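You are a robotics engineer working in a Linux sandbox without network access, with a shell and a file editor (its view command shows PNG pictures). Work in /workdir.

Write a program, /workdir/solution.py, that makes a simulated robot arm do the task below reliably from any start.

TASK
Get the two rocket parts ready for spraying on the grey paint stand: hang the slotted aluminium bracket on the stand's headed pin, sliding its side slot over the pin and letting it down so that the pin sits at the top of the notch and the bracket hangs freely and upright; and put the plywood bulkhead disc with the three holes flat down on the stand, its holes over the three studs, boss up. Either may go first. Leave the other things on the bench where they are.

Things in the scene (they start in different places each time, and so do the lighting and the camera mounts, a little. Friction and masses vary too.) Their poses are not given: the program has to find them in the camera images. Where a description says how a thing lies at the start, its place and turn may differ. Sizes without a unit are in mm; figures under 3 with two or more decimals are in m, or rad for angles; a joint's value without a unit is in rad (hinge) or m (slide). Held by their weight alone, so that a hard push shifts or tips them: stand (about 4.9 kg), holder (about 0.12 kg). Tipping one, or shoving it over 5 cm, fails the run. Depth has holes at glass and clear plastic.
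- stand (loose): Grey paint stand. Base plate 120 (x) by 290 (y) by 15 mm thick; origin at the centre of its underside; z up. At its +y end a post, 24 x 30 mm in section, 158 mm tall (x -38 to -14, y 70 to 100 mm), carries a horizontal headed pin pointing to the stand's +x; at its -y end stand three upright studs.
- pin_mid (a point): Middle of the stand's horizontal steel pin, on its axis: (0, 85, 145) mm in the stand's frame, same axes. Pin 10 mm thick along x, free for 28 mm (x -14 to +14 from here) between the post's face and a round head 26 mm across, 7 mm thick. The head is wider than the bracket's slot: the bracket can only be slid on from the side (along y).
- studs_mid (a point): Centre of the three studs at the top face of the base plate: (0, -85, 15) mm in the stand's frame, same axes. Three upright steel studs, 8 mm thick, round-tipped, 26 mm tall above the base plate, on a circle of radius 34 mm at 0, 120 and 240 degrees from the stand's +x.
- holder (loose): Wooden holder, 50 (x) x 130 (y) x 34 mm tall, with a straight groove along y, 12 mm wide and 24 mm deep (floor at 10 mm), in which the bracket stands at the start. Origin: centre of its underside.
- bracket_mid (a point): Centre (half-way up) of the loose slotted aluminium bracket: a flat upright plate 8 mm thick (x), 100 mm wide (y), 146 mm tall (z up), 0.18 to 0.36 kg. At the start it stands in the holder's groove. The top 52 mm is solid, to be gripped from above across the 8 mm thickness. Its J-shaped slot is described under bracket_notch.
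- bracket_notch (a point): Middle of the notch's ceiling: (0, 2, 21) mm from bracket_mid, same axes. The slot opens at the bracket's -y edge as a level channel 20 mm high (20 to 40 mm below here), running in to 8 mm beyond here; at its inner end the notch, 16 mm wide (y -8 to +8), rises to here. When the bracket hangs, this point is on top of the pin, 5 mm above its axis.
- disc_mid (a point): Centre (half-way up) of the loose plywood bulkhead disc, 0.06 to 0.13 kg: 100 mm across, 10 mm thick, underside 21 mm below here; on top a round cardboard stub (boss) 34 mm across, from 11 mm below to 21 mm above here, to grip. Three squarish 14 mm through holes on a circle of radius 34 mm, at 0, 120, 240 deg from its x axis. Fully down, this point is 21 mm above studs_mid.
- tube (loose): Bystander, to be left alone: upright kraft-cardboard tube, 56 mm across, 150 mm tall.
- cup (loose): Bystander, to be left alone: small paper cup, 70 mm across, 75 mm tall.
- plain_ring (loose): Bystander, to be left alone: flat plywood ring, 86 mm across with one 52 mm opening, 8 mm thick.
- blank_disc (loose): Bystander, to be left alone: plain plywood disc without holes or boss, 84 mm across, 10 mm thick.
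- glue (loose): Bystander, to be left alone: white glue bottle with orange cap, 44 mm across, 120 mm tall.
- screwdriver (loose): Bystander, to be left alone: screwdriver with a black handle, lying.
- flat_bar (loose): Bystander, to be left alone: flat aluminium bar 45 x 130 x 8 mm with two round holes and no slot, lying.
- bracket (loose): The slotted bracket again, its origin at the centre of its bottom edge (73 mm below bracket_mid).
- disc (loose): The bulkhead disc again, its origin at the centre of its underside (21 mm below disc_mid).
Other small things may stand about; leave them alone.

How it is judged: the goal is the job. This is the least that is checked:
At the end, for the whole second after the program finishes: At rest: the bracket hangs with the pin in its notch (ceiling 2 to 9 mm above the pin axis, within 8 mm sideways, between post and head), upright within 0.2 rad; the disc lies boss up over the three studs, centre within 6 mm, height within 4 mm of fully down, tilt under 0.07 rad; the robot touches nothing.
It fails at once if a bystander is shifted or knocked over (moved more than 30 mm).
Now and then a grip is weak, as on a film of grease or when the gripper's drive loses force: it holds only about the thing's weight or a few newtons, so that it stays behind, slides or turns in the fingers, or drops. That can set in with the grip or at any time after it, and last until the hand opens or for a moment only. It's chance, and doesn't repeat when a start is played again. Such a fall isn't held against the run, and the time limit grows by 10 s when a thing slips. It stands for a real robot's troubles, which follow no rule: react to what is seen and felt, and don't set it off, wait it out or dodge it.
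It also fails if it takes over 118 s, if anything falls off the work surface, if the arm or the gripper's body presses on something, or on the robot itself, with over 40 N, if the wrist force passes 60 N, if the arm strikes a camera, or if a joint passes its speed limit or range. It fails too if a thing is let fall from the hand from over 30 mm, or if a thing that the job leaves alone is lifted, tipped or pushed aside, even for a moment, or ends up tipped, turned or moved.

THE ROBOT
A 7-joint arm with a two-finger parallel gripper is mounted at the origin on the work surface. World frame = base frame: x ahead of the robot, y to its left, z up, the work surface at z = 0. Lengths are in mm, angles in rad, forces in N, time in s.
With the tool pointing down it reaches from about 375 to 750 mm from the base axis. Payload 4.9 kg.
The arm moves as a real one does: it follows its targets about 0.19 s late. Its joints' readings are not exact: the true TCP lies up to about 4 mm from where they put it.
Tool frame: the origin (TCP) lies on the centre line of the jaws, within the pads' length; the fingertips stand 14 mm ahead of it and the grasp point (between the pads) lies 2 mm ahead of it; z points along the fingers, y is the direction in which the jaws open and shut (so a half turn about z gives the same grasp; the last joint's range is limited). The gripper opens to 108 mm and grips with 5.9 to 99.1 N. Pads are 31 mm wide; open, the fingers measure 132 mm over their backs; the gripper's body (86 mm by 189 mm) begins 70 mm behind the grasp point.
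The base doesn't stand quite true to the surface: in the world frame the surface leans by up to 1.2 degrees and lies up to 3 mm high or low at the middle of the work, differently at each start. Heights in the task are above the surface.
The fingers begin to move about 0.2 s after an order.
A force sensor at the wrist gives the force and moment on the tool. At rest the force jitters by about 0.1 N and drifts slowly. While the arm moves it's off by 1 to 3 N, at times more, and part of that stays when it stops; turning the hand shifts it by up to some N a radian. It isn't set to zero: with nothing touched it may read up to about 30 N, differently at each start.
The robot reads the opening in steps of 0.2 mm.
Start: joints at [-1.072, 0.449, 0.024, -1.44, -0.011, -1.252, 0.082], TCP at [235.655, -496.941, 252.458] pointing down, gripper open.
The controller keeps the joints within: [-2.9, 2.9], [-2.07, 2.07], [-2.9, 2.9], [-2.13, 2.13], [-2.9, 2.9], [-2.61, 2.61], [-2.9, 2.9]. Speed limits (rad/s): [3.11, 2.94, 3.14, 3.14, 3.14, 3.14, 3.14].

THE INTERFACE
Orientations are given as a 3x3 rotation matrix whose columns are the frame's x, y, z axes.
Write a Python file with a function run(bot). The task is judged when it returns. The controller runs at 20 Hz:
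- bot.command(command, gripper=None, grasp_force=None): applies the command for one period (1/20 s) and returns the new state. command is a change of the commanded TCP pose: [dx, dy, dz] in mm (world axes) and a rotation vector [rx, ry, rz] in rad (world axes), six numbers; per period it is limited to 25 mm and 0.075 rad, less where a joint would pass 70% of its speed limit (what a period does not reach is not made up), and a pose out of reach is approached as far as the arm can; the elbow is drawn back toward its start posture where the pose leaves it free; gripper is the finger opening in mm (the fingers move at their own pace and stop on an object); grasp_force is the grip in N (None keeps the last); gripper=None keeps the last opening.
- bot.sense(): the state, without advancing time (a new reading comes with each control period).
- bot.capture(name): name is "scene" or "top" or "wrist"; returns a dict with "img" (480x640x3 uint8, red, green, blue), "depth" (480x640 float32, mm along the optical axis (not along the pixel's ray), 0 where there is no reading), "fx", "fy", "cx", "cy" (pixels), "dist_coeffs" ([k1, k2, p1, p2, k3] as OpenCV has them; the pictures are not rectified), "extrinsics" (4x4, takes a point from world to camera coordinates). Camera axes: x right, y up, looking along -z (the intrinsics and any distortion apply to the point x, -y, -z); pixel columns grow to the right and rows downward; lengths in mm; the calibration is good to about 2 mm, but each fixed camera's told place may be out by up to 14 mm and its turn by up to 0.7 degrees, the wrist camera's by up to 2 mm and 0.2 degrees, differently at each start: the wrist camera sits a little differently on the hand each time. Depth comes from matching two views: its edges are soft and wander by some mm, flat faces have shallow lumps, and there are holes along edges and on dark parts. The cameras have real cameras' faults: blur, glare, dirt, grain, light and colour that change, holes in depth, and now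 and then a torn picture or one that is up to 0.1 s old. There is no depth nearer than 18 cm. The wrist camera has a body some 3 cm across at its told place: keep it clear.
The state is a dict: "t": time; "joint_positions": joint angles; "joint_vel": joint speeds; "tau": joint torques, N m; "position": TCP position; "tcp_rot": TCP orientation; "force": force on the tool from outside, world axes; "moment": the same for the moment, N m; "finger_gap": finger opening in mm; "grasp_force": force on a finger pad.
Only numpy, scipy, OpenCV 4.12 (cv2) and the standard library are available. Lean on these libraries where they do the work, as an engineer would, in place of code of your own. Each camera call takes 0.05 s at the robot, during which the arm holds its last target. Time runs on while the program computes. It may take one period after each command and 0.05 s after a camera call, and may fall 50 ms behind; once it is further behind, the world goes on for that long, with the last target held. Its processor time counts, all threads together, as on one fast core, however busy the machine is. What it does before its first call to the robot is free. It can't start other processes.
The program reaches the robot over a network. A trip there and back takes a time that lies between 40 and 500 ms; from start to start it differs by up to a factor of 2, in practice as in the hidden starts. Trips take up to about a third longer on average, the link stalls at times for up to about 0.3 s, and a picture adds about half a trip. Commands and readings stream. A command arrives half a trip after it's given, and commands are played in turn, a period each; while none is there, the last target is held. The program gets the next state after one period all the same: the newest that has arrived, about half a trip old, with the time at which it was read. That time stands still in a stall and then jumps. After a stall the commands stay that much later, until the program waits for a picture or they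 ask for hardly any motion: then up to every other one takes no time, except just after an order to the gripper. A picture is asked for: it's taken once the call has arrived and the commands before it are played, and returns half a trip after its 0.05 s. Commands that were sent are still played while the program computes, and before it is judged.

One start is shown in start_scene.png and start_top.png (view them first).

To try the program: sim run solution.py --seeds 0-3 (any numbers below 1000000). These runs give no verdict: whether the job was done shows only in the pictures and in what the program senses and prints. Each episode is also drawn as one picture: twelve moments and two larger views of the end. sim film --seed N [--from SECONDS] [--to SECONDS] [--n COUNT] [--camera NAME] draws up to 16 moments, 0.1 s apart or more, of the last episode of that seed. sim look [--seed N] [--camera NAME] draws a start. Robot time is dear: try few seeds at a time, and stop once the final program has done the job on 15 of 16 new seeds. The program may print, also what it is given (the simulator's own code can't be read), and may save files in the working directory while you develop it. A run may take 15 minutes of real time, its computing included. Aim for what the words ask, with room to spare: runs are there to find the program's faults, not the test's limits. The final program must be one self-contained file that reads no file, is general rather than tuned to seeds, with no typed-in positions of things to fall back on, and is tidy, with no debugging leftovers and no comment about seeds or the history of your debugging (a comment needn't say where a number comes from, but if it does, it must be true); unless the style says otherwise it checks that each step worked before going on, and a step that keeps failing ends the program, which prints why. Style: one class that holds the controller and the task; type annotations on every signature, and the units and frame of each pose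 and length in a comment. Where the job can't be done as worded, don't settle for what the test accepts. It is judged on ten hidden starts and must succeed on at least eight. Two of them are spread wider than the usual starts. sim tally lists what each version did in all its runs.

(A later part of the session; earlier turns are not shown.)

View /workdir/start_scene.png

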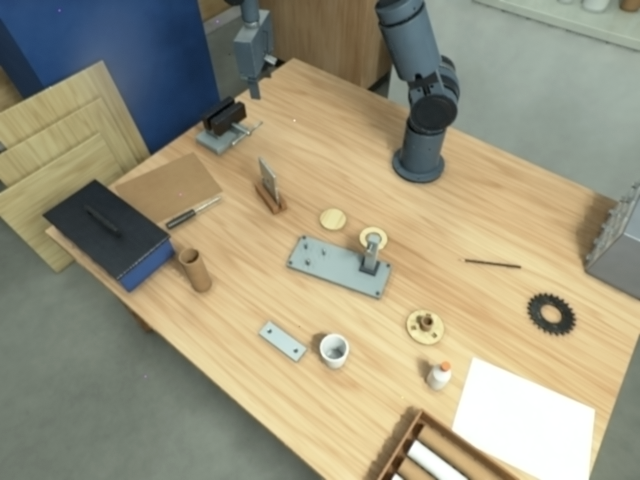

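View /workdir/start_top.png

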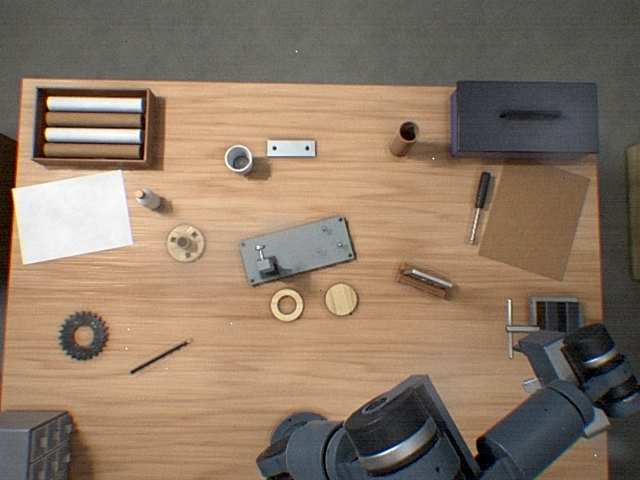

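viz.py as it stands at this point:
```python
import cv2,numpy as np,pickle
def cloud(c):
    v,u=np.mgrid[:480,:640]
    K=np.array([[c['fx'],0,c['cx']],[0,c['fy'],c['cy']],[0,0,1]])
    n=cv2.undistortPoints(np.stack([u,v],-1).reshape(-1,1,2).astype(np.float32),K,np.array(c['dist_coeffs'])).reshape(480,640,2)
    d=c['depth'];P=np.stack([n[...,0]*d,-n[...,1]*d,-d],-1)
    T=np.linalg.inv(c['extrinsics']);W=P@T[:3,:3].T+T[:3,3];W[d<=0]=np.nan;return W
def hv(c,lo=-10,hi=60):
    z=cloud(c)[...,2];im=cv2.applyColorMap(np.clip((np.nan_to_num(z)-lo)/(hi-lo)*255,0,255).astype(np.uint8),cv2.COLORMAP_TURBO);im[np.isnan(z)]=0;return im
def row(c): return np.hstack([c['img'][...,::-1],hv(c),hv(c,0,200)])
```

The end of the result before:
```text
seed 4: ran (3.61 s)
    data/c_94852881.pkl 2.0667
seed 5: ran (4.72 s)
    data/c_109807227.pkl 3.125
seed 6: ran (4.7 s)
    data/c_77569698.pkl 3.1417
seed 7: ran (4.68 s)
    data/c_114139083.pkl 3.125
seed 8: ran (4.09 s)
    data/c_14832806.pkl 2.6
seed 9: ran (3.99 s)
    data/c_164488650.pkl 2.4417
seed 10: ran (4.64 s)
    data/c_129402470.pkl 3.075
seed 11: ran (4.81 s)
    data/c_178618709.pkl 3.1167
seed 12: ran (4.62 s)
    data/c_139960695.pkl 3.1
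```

```bash
cd /workdir; i=4; for f in 94852881 109807227 77569698 114139083 14832806 164488650 129402470 178618709 139960695; do mv data/c_$f.pkl data/c$i.pkl; i=$((i+1)); done
python3 -c "
from viz import *
R=[]
for i in [5,8,9,11]:
  o=pickle.load(open(f'data/c{i}.pkl','rb'))
  R.append(np.hstack([hv(o['top']),o['scene']['img'][...,::-1],hv(o['scene']),o['wrist']['img'][...,::-1],hv(o['wrist'])]))
  d=o['top']['depth']-o['top2']['depth'];print(np.median(abs(d)),np.median(abs(cv2.GaussianBlur(np.clip(d,-20,20),(0,0),3))))
cv2.imwrite('pics/a.png',cv2.resize(np.vstack(R),None,fx=.62,fy=.62,interpolation=cv2.INTER_AREA))
R=[]
for i in range(4,13):
  o=pickle.load(open(f'data/c{i}.pkl','rb'))
  R.append(cv2.resize(o['scene']['img'][100:380,160:480,::-1],None,fx=2,fy=2))
cv2.imwrite('pics/b.png',np.vstack([np.hstack(R[k:k+3]) for k in (0,3,6)]))
"
```

View /workdir/pics/a.png

View /workdir/pics/b.png

```text
3.914215 1.6241148
4.9988403 2.848011
3.9986572 1.632911
3.9871826 1.637089
```

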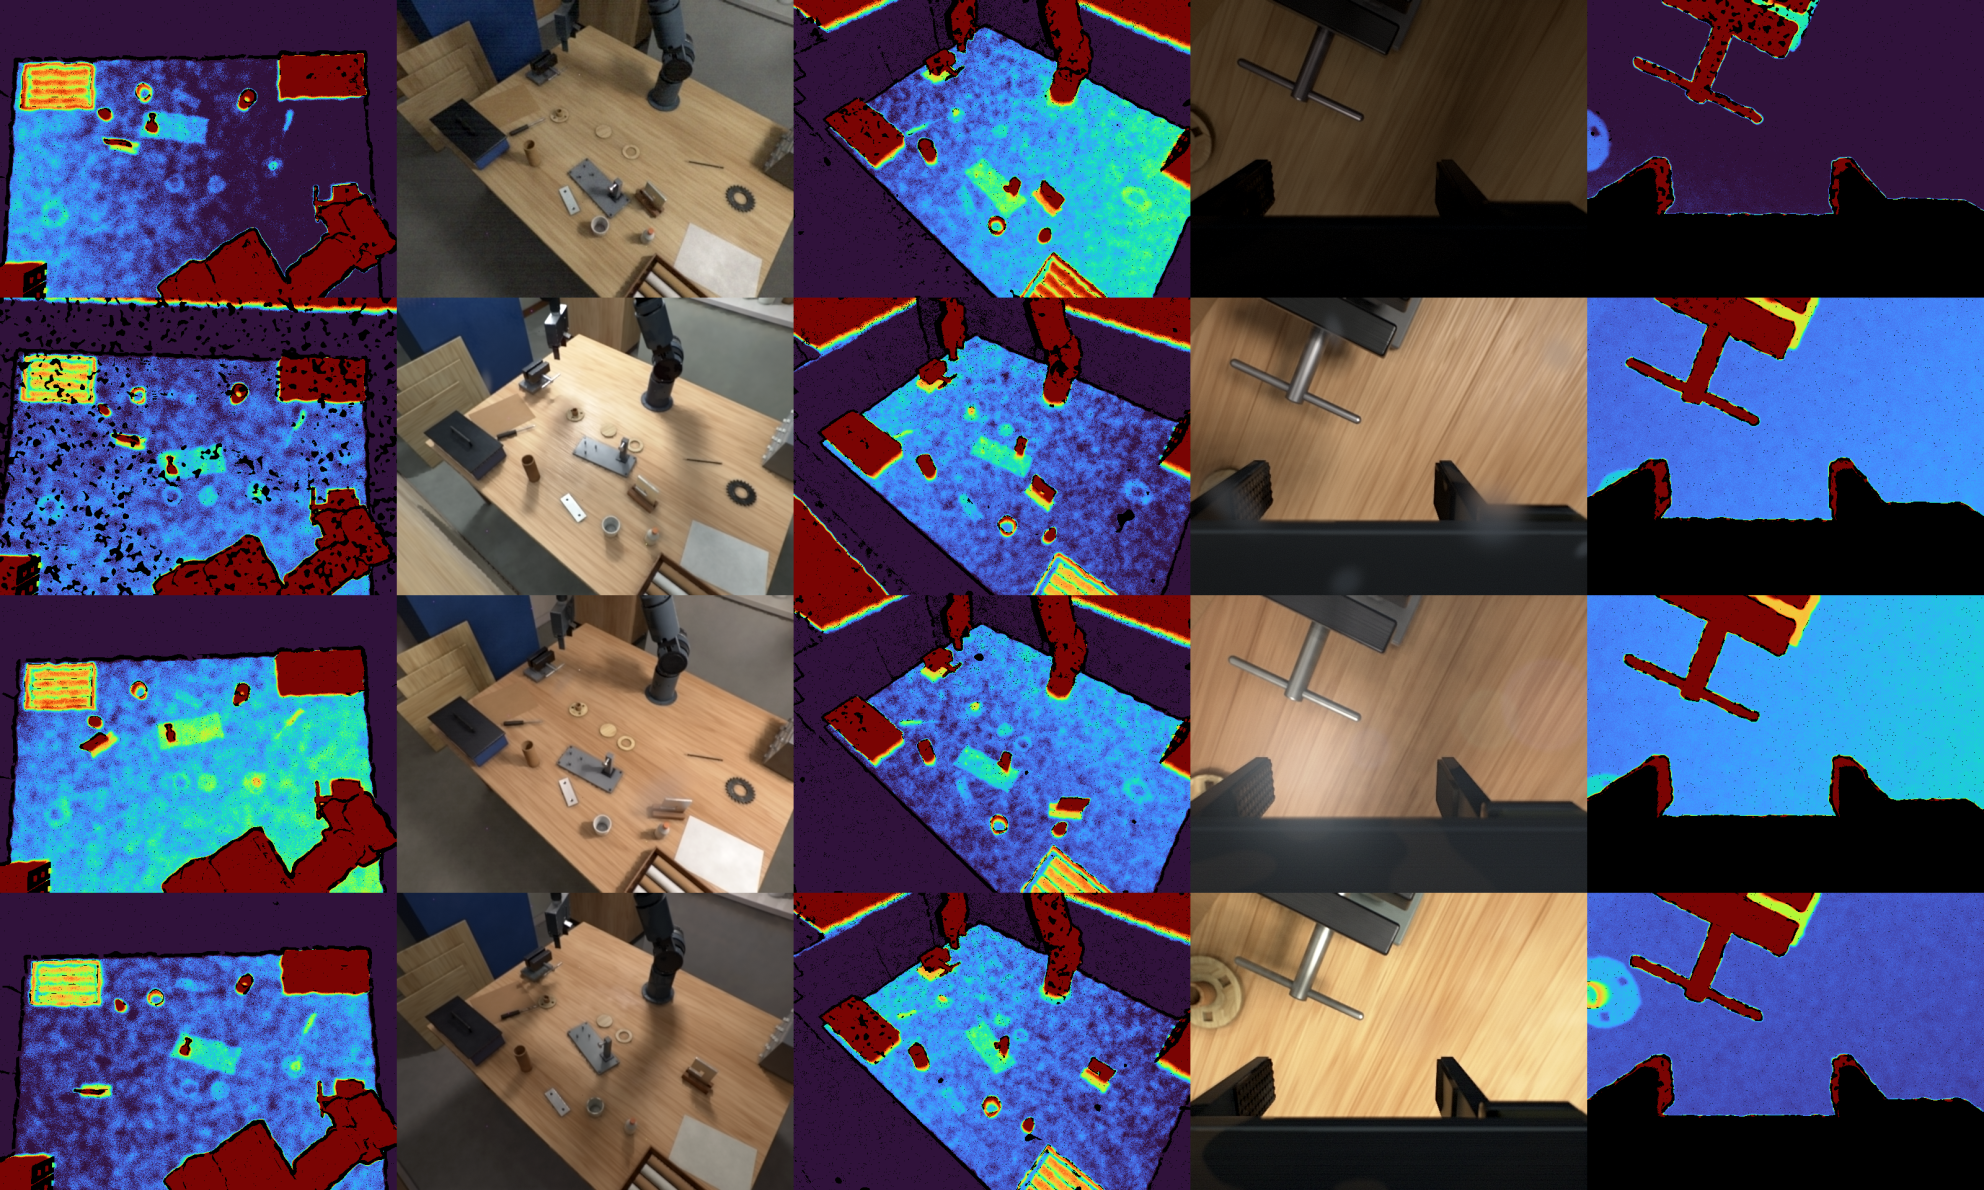

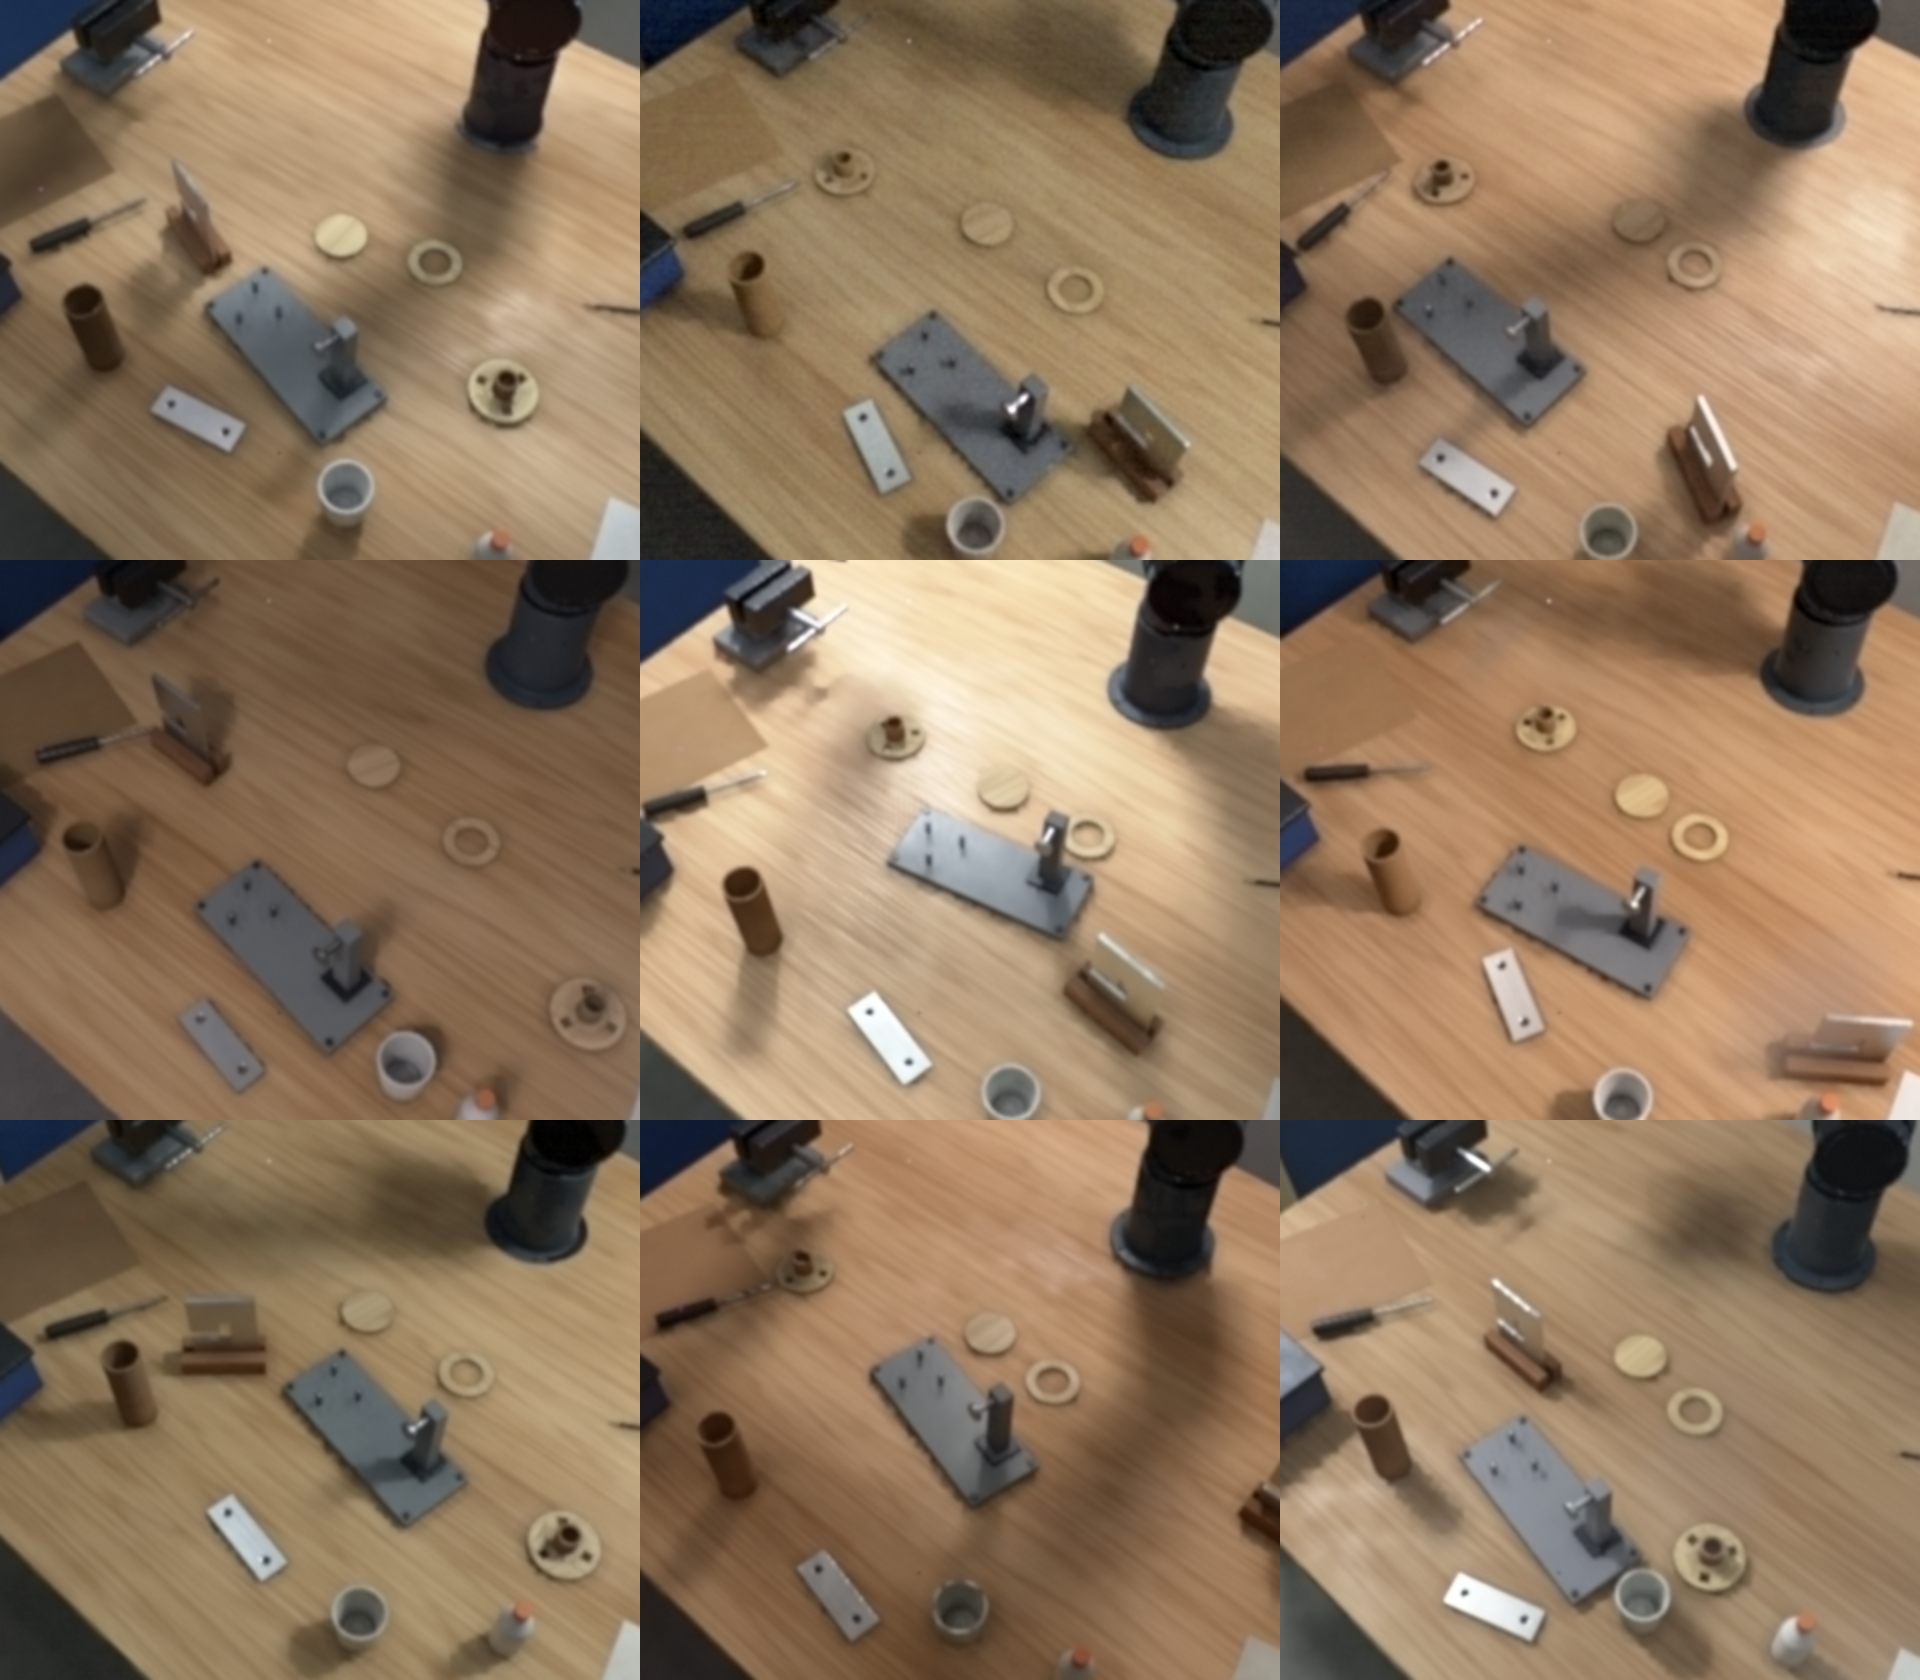

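```bash
cd /workdir; cat > coarse.py <<'E'
import cv2,numpy as np,pickle,time
from viz import cloud
CELL=4.0; X0,Y0,NX,NY=150.,-620.,190,310
def plane(P):
    P=P[::5,::5].reshape(-1,3);P=P[np.isfinite(P[:,2])]
    P=P[(abs(P[:,2])<45)&(P[:,0]>X0)&(P[:,0]<X0+NX*CELL)&(abs(P[:,1])<-Y0)]
    A=np.c_[P[:,:2],np.ones(len(P))];c=np.array([0,0,np.median(P[:,2])])
    for tol in (25,12,8,6,5,5):
        k=abs(P[:,2]-A@c)<tol;c=np.linalg.lstsq(A[k],P[k,2],rcond=None)[0]
    return c
def hmap(P,c):
    P=P.reshape(-1,3);P=P[np.isfinite(P[:,2])];h=P[:,2]-P[:,:2]@c[:2]-c[2]
    i=np.round((P[:,0]-X0)/CELL).astype(int);j=np.round((P[:,1]-Y0)/CELL).astype(int)
    k=(i>=0)&(i<NX)&(j>=0)&(j<NY)&(h>-30)&(h<200)
    H=np.full((NX,NY),-99,np.float32);np.maximum.at(H,(i[k],j[k]),h[k].astype(np.float32));H[H<-90]=np.nan
    return H
def box(x,y,cx,cy,hx,hy): return np.maximum(abs(x-cx)-hx,abs(y-cy)-hy)
def stand(x,y):
    d=box(x,y,0,0,60,145);return np.where((box(x,y,-26,85,14,17)<0)|(box(x,y,3,85,18,7)<0),45,np.where(d<0,15,0)),d<14
def holder(x,y):
    d=box(x,y,0,0,25,65);return np.where(box(x,y,0,0,7,50)<0,70,np.where(d<0,32,0)),d<14
def disc(x,y):
    r=np.hypot(x,y);return np.where(r<17,27,np.where(r<50,10,0)),r<62
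def match(H,shape,reach,yaws,cap):
    V=np.isfinite(H).astype(np.float32);Z=np.clip(np.nan_to_num(H),-5,cap)*V
    n=int(reach/CELL);gx,gy=np.mgrid[-n:n+1,-n:n+1]*CELL
    best=np.full(H.shape,9e9,np.float32);by=np.zeros(H.shape)
    f=lambda a,k:cv2.filter2D(a,-1,k.astype(np.float32),borderType=cv2.BORDER_CONSTANT)
    for a in yaws:
        t,w=shape(gx*np.cos(a)+gy*np.sin(a),-gx*np.sin(a)+gy*np.cos(a));t=cv2.GaussianBlur(t.astype(np.float32),(0,0),.8)*w
        tt=f(V,t*t)
        e=(f(Z*Z,w)-2*f(Z,t)+tt+.6*((t*t).sum()-tt))/(t*t).sum()
        by[e<best]=a;best=np.minimum(e,best)
    out=[]
    for _ in range(3):
        i,j=np.unravel_index(best.argmin(),best.shape);out.append((X0+i*CELL,Y0+j*CELL,by[i,j],best[i,j]));cv2.circle(best,(int(j),int(i)),15,9e9,-1)
    return np.array(out)
if __name__=='__main__':
  np.set_printoptions(precision=2,suppress=True,linewidth=200);R=[]
  for s in range(4,13):
    o=pickle.load(open(f'data/c{s}.pkl','rb'))
    for n in ['top','scene']:
        t=time.process_time();P=cloud(o[n]);c=plane(P);H=hmap(P,c)
        r=[match(H,stand,180,np.arange(-np.pi,np.pi,.13),45),match(H,holder,92,np.arange(-np.pi/2,np.pi/2,.13),70),match(H,disc,64,[0],45)]
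        print(s,n,round(time.process_time()-t,2),*[str(q[0])+' %.2f'%q[1,3] for q in r])
        if s in(8,11):R.append(cv2.applyColorMap(np.clip(np.nan_to_num(H,nan=-10)*4+40,0,255).astype(np.uint8),cv2.COLORMAP_TURBO)[::-1,::-1])
  cv2.imwrite('pics/a.png',cv2.resize(np.vstack([np.hstack(R[:2]),np.hstack(R[2:])]),None,fx=2.5,fy=2.5))
E
python3 coarse.py
```

```text
4 top 1.53 [598.     4.    -0.28   0.25] 0.43 [ 522.   -244.     -0.4     0.28] 0.38 [470.   284.     0.     0.21] 0.30
4 scene 1.4 [602.     4.    -0.28   0.21] 0.46 [ 534.   -248.     -0.4     0.28] 0.40 [470.   280.     0.     0.22] 0.39
5 top 1.49 [658.    72.    -0.15   0.21] 0.42 [578.   296.    -0.14   0.26] 0.39 [ 478.   -356.      0.      0.19] 0.36
5 scene 1.51 [662.    64.    -0.15   0.2 ] 0.45 [574.   284.    -0.14   0.29] 0.42 [ 482.  -360.     0.     0.3] 0.35
6 top 1.48 [ 678.   -116.     -0.02    0.25] 0.39 [654.   248.    -0.53   0.28] 0.32 [ 502.   -380.      0.      0.21] 0.27
6 scene 1.39 [ 694.   -112.     -0.02    0.22] 0.46 [666.   256.    -0.53   0.22] 0.38 [382.   -72.     0.     0.34] 0.40
7 top 1.39 [678.     8.    -0.15   0.21] 0.38 [ 514.   -340.     -0.14    0.21] 0.34 [506.   372.     0.     0.19] 0.34
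7 scene 1.46 [670.    20.    -0.15   0.2 ] 0.45 [ 502.   -332.     -0.01    0.29] 0.36 [498.   384.     0.     0.19] 0.35
8 top 1.49 [494.   -20.     0.11   0.29] 0.44 [578.   252.    -0.14   0.26] 0.31 [ 370.   -308.      0.      0.28] 0.29
8 scene 1.62 [510.   -16.     0.11   0.19] 0.40 [598.   252.    -0.14   0.24] 0.33 [362.   -92.     0.     0.27] 0.41
9 top 1.65 [642.    12.     0.11   0.2 ] 0.42 [594.   404.     0.64   0.21] 0.36 [ 410.   -268.      0.      0.22] 0.28
9 scene 1.69 [626.    16.     0.11   0.19] 0.42 [578.   408.     0.64   0.27] 0.35 [774.     0.     0.     0.33] 0.35
10 top 1.71 [526.    52.    -0.15   0.26] 0.45 [766.   500.    -0.01   0.39] 0.40 [494.   360.     0.     0.21] 0.29
10 scene 1.68 [526.    60.    -0.28   0.2 ] 0.44 [ 570.   -196.      0.64    0.35] 0.38 [494.   368.     0.     0.32] 0.33
11 top 1.69 [506.   -44.    -0.28   0.21] 0.38 [342.   436.    -0.01   0.28] 0.37 [ 446.   -432.      0.      0.21] 0.30
11 scene 1.71 [522.   -52.    -0.28   0.22] 0.42 [354.   428.    -0.14   0.29] 0.40 [ 354.   -116.      0.      0.33] 0.38
12 top 1.49 [690.    -4.    -0.15   0.24] 0.42 [ 522.   -212.     -0.01    0.28] 0.38 [398.   -76.     0.     0.27] 0.31
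12 scene 1.55 [694.   -20.    -0.15   0.25] 0.45 [ 530.   -224.     -0.01    0.26] 0.38 [598.   204.     0.     0.19] 0.35
```

View /workdir/pics/a.png

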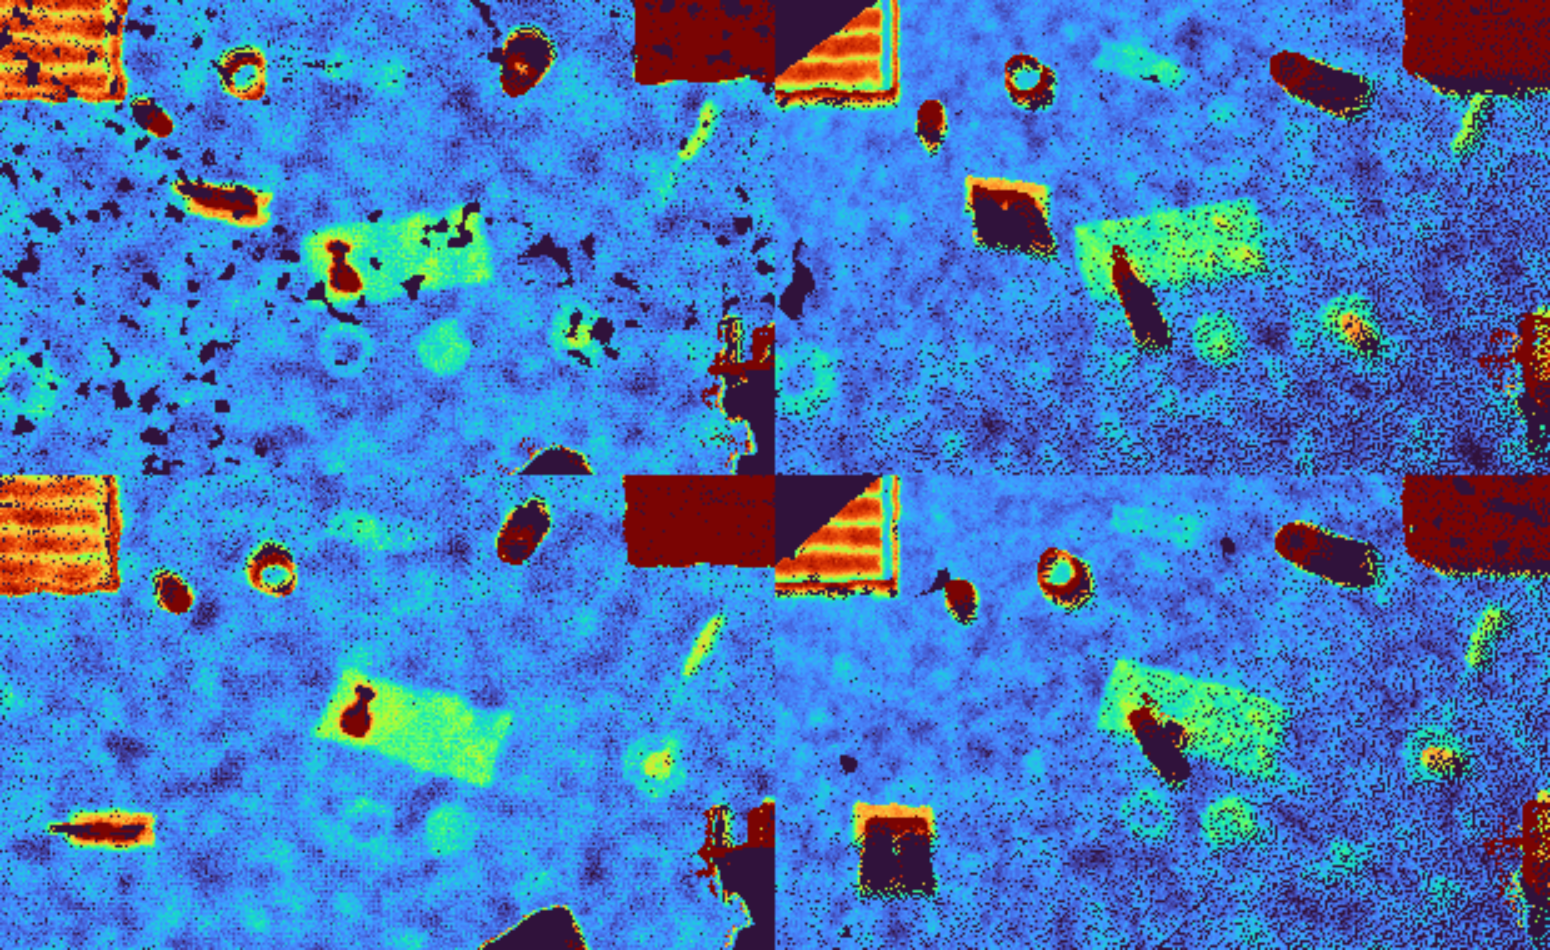

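```bash
cd /workdir; cat > coarse.py <<'E'
import cv2,numpy as np,pickle,time
from viz import cloud
CELL=5.0; X0,Y0,NX,NY=100.,-680.,160,272
def plane(P):
    P=P[::5,::5].reshape(-1,3);P=P[np.isfinite(P[:,2])]
    P=P[(abs(P[:,2])<45)&(P[:,0]>X0)&(P[:,0]<X0+NX*CELL)&(abs(P[:,1])<-Y0)]
    A=np.c_[P[:,:2],np.ones(len(P))];c=np.array([0,0,np.median(P[:,2])])
    for tol in (25,12,8,6,5,5):
        k=abs(P[:,2]-A@c)<tol;c=np.linalg.lstsq(A[k],P[k,2],rcond=None)[0]
    return c
def pts(P,c):
    P=P.reshape(-1,3);P=P[np.isfinite(P[:,2])];P[:,2]-=P[:,:2]@c[:2]+c[2];return P[(P[:,2]>-30)&(P[:,2]<200)]
def hmap(P,cap):
    i=np.round((P[:,0]-X0)/CELL).astype(int);j=np.round((P[:,1]-Y0)/CELL).astype(int)
    k=(i>=0)&(i<NX)&(j>=0)&(j<NY);f=i[k]*NY+j[k]
    S=np.bincount(f,np.minimum(P[k,2],cap),NX*NY).reshape(NX,NY);N=np.bincount(f,None,NX*NY).reshape(NX,NY)*1.
    g=lambda a:cv2.GaussianBlur(a,(0,0),.6)+.05*cv2.GaussianBlur(a,(0,0),2)
    return (g(S)/(g(N)+1e-3)).astype(np.float32)
def box(x,y,cx,cy,hx,hy): return np.maximum(abs(x-cx)-hx,abs(y-cy)-hy)
def stand(x,y):
    d=box(x,y,0,0,60,145);return np.where((box(x,y,-26,85,14,17)<0),45,np.where(d<0,15,0)),d<14
def holder(x,y):
    d=box(x,y,0,0,25,65);return np.where(box(x,y,0,0,7,50)<0,75,np.where(d<0,32,0)),d<14
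def disc(x,y):
    r=np.hypot(x,y);return np.where(r<17,25,np.where(r<50,10,0)),r<62
def match(H,shape,reach,yaws):
    n=int(reach/CELL);gx,gy=np.mgrid[-n:n+1,-n:n+1]*CELL
    best=np.full(H.shape,9e9,np.float32);by=np.zeros(H.shape)
    f=lambda a,k:cv2.filter2D(a,-1,k.astype(np.float32),borderType=cv2.BORDER_CONSTANT)
    for a in yaws:
        t,w=shape(gx*np.cos(a)+gy*np.sin(a),-gx*np.sin(a)+gy*np.cos(a));t=cv2.GaussianBlur(t.astype(np.float32),(0,0),.8)*w
        e=(f(H*H,w)-2*f(H,t))/(t*t).sum()+1
        by[e<best]=a;best=np.minimum(e,best)
    out=[]
    for _ in range(3):
        i,j=np.unravel_index(best.argmin(),best.shape);out.append((X0+i*CELL,Y0+j*CELL,by[i,j],best[i,j]));cv2.circle(best,(int(j),int(i)),15,9e9,-1)
    return np.array(out)
if __name__=='__main__':
  np.set_printoptions(precision=2,suppress=True,linewidth=200);R=[]
  cv2.setNumThreads(1)
  for s in range(4,13):
        o=pickle.load(open(f'data/c{s}.pkl','rb'))
        t=time.process_time();Q=[]
        for n in ['top','scene']:
            P=cloud(o[n]);Q.append(pts(P,plane(P)))
        A,B=[hmap(q,30) for q in Q];m=10
        r=cv2.matchTemplate(A[20:140,40:-40],B[20+m:140-m,40+m:-40-m],cv2.TM_CCOEFF_NORMED);sh=(np.array(np.unravel_index(r.argmax(),r.shape))-m)*CELL
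        Q[1][:,:2]+=sh;Q=np.vstack(Q);H=hmap(Q,45);t1=time.process_time()
        r=[match(H,stand,180,np.arange(-np.pi,np.pi,.15)),match(hmap(Q,80),holder,92,np.arange(-np.pi/2,np.pi/2,.15)),match(H,disc,64,[0])]
        print(s,sh,round(t1-t,2),round(time.process_time()-t1,2),*[str(q[0])+' %.2f'%q[1,3] for q in r])
E
OMP_NUM_THREADS=1 OPENBLAS_NUM_THREADS=1 python3 coarse.py
```

```text
4 [10.  5.] 0.25 0.57 [605.     5.    -0.29   0.11] 0.46 [ 535.   -245.     -0.37    0.22] 0.23 [475.   285.     0.     0.06] 0.25
5 [10. 15.] 0.18 0.51 [665.    80.    -0.14   0.11] 0.44 [585.   305.    -0.22   0.09] 0.32 [ 480.  -360.     0.     0.1] 0.32
6 [-5. -5.] 0.18 0.56 [ 680.   -120.     -0.14    0.11] 0.41 [655.   250.    -0.52   0.06] 0.23 [ 505.   -385.      0.      0.09] 0.20
7 [25.  0.] 0.19 0.47 [685.    10.    -0.14   0.13] 0.41 [ 520.   -340.     -0.07    0.19] 0.32 [515.   380.     0.     0.11] 0.29
8 [-5.  5.] 0.2 0.54 [500.   -15.     0.16   0.11] 0.40 [585.   255.    -0.22   0.14] 0.21 [ 375.   -305.      0.      0.14] 0.19
9 [25.  5.] 0.19 0.54 [645.    15.     0.16   0.1 ] 0.42 [595.   410.     0.53   0.16] 0.24 [ 410.  -265.     0.     0.1] 0.22
10 [10.  0.] 0.18 0.51 [530.    55.    -0.14   0.14] 0.46 [ 575.   -205.      0.68    0.23] 0.29 [495.   365.     0.     0.11] 0.20
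11 [ 0. 15.] 0.16 0.5 [510.   -40.    -0.29   0.11] 0.38 [340.   440.     0.08   0.21] 0.31 [ 450.  -435.     0.     0.1] 0.21
12 [10. 20.] 0.17 0.52 [695.    -5.    -0.14   0.14] 0.41 [ 530.   -215.     -0.22    0.19] 0.33 [605.   220.     0.     0.11] 0.20
```

```bash
cd /workdir; cat > probe3.py <<'E'
import cv2,numpy as np,pickle,time
from scipy.spatial.transform import Rotation as Ro
from scipy.optimize import least_squares
def cloud(c):
    v,u=np.mgrid[:480,:640]
    d=c['depth'];P=np.stack([(u-c['cx'])/c['fx']*d,-(v-c['cy'])/c['fy']*d,-d],-1)
    T=np.linalg.inv(c['extrinsics']);W=P@T[:3,:3].T+T[:3,3];W[d<=0]=np.nan;return W
DOWN=np.diag([1.,-1,-1])
def rot(yaw,pitch=0,roll=0): return Ro.from_euler('ZYX',[yaw,pitch,roll]).as_matrix()@DOWN
def run(bot):
    s=bot.sense();out={};log=[]
    p=np.array(s['position']);R=np.array(s['tcp_rot'])
    def hold(n,**k):
        for i in range(n): log.append((p.copy(),bot.command(np.zeros(6),**k)))
    def go(p1,R1,T):
        nonlocal p,R
        p1=np.array(p1,float);n=int(T*20); p0=p.copy();R0=R.copy(); rv=Ro.from_matrix(R1@R0.T).as_rotvec()
        for i in range(1,n+1):
            u=i/n;u=u*u*(3-2*u)
            pn=p0+(p1-p0)*u;Rn=Ro.from_rotvec(rv*u).as_matrix()@R0
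            s=bot.command(np.r_[pn-p,Ro.from_matrix(Rn@R.T).as_rotvec()]);p,R=pn,Rn;log.append((p.copy(),s))
    def cap(k):
        hold(7);out[k]=(bot.capture('wrist'),bot.sense());s=out[k][1];print(k,s['t'],np.round(s['position']-p,1),np.round(s['joint_positions'],2),s['finger_gap'],s['grasp_force'],s['force'],s['moment'])
    def cam(target,R,dist): # sweet spot
        ray=np.array([-.03,0,1]);return target-R@(np.array([74,20,-175.6])+ray*dist)
    b=np.array([535,-245,0.]);yaw=-.37;psi=yaw-np.pi/2
    R1=rot(psi,0.15,.5);go(cam(b+[0,0,90],R1,340),R1,2);cap('obl')
    R1=rot(psi);go(cam(b+[0,0,90],R1,320),R1,1);cap('above')
    P=cloud(out['above'][0]).reshape(-1,3);P=P[np.isfinite(P[:,2])];z0=np.median(P[:,2])
    Q=P[(np.linalg.norm(P[:,:2]-b[:2],axis=1)<90)&(abs(P[:,2]-z0-156)<8)]
    (cx,cy),(w,h),a=cv2.minAreaRect(Q[:,:2].astype(np.float32));e=np.linalg.svd(Q[:,:2]-Q[:,:2].mean(0),full_matrices=False)[2][0];e*=-np.sign(e[1]);psi=np.arctan2(e[1],e[0]);print(cx,cy,w,h,psi,z0,np.median(Q[:,2]))
    g=np.array([cx,cy,z0+138])
    for name,pitch in(('v',0),('p',.35)):
        R1=rot(psi,pitch);hold(1,gripper=40);go(g+[0,0,60],R1,1.2);go(g,R1,1);cap(name+'pre');hold(25,gripper=0,grasp_force=50);cap(name+'grip')
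        go(g+[0,0,60],R1,1);cap(name+'lift')
        if name=='v':
            go(g+[0,0,3],R1,1.2);hold(10,grasp_force=15);go(g-[0,0,4],R1,2);cap('press');go(g,R1,.5);hold(20,gripper=40);go(g+[0,0,60],R1,1)
    go(g+[0,0,190],R1,1);R1=rot(-.29-np.pi/2,.35);go(cam(np.array([625,70,15.]),R1,490),R1,2);cap('stand')
    R1=rot(0);go(cam(np.array([475,285,10.]),R1,500),R1,2);cap('disc')
    go([605,5,330],rot(-.29),2);cap('stand2')
    out['log']=log
    pickle.dump(out,open('data/p3.pkl','wb'))
E
sim run probe3.py --seeds 4; python3 -c "
from viz import *
o=pickle.load(open('data/p3.pkl','rb'))
def dv(c):
  d=c['depth'];im=cv2.applyColorMap(np.clip((d-170)/200*255,0,255).astype(np.uint8),cv2.COLORMAP_TURBO);im[d==0]=0;return im
R=[np.hstack([o[k][0]['img'][...,::-1],hv(o[k][0],0,200) if k in('obl','above','stand','disc') else dv(o[k][0])])[:370] for k in ['obl','above','vlift','plift','stand','disc','ppre','pgrip']]
cv2.imwrite('pics/a.png',np.vstack([np.hstack(R[i:i+2]) for i in (0,2,4,6)]))
"
```

View /workdir/pics/a.png

```text
seed 4: stopped at 13.30 s: the force at the wrist passed 60 N (13.3 s)
  peaks (forces smoothed over 0.04 s; joint_speed as a share of its limit): {'wrist_N': 61.43, 'joint_speed': 0.35}
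  printed:
    obl 2.7667 [-0.7 -0.6  0.3] [-0.37  0.13 -0.   -1.99  0.26 -0.53  1.41] 107.559 0.0 [-11.37973876   1.29709114  -4.42875576] [0.07233379 1.06003107 0.11557989]
    above 4.75 [-0.1 -0.3  1.3] [-0.3   0.57  0.08 -1.28 -0.04 -1.29  1.72] 107.559 0.0 [-10.54902295   1.00663377  -3.048487  ] [-0.00106376  0.34061874  0.11977317]
    544.67626953125 -236.56863403320312 98.9432144165039 8.26884651184082 -1.9197012783301128 1.3949075880252053 155.66675009063897
    vpre 7.9167 [ 0.2 -0.2  0.8] [-0.37  0.63  0.04 -1.46 -0.03 -1.05  1.6 ] 40.014 0.0 [-10.55712279   1.23253417  -3.34993135] [-0.00910194  0.33529433  0.10830331]
    vgrip 10.0917 [ 0.  -0.2  0.4] [-0.37  0.63  0.04 -1.46 -0.03 -1.05  1.6 ] 8.037 7.648635730147362 [-11.39687118   0.93120335  -3.90481936] [0.04342079 0.58053142 0.11245762]
    vlift 12.0167 [ 0.  -0.2  0.3] [-0.37  0.58  0.05 -1.38 -0.03 -1.18  1.6 ] 0.513 0.0 [-10.55474402   0.88938478  -3.21983296] [-0.00348362  0.32861236  0.11435099]
seed 4 drawn, picture: /workdir/pics/film_11_4.png
1 run
Traceback (most recent call last):
  File "<string>", line 3, in <module>
    o=pickle.load(open('data/p3.pkl','rb'))
                  ~~~~^^^^^^^^^^^^^^^^^^^^
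FileNotFoundError: [Errno 2] No such file or directory: 'data/p3.pkl'
```

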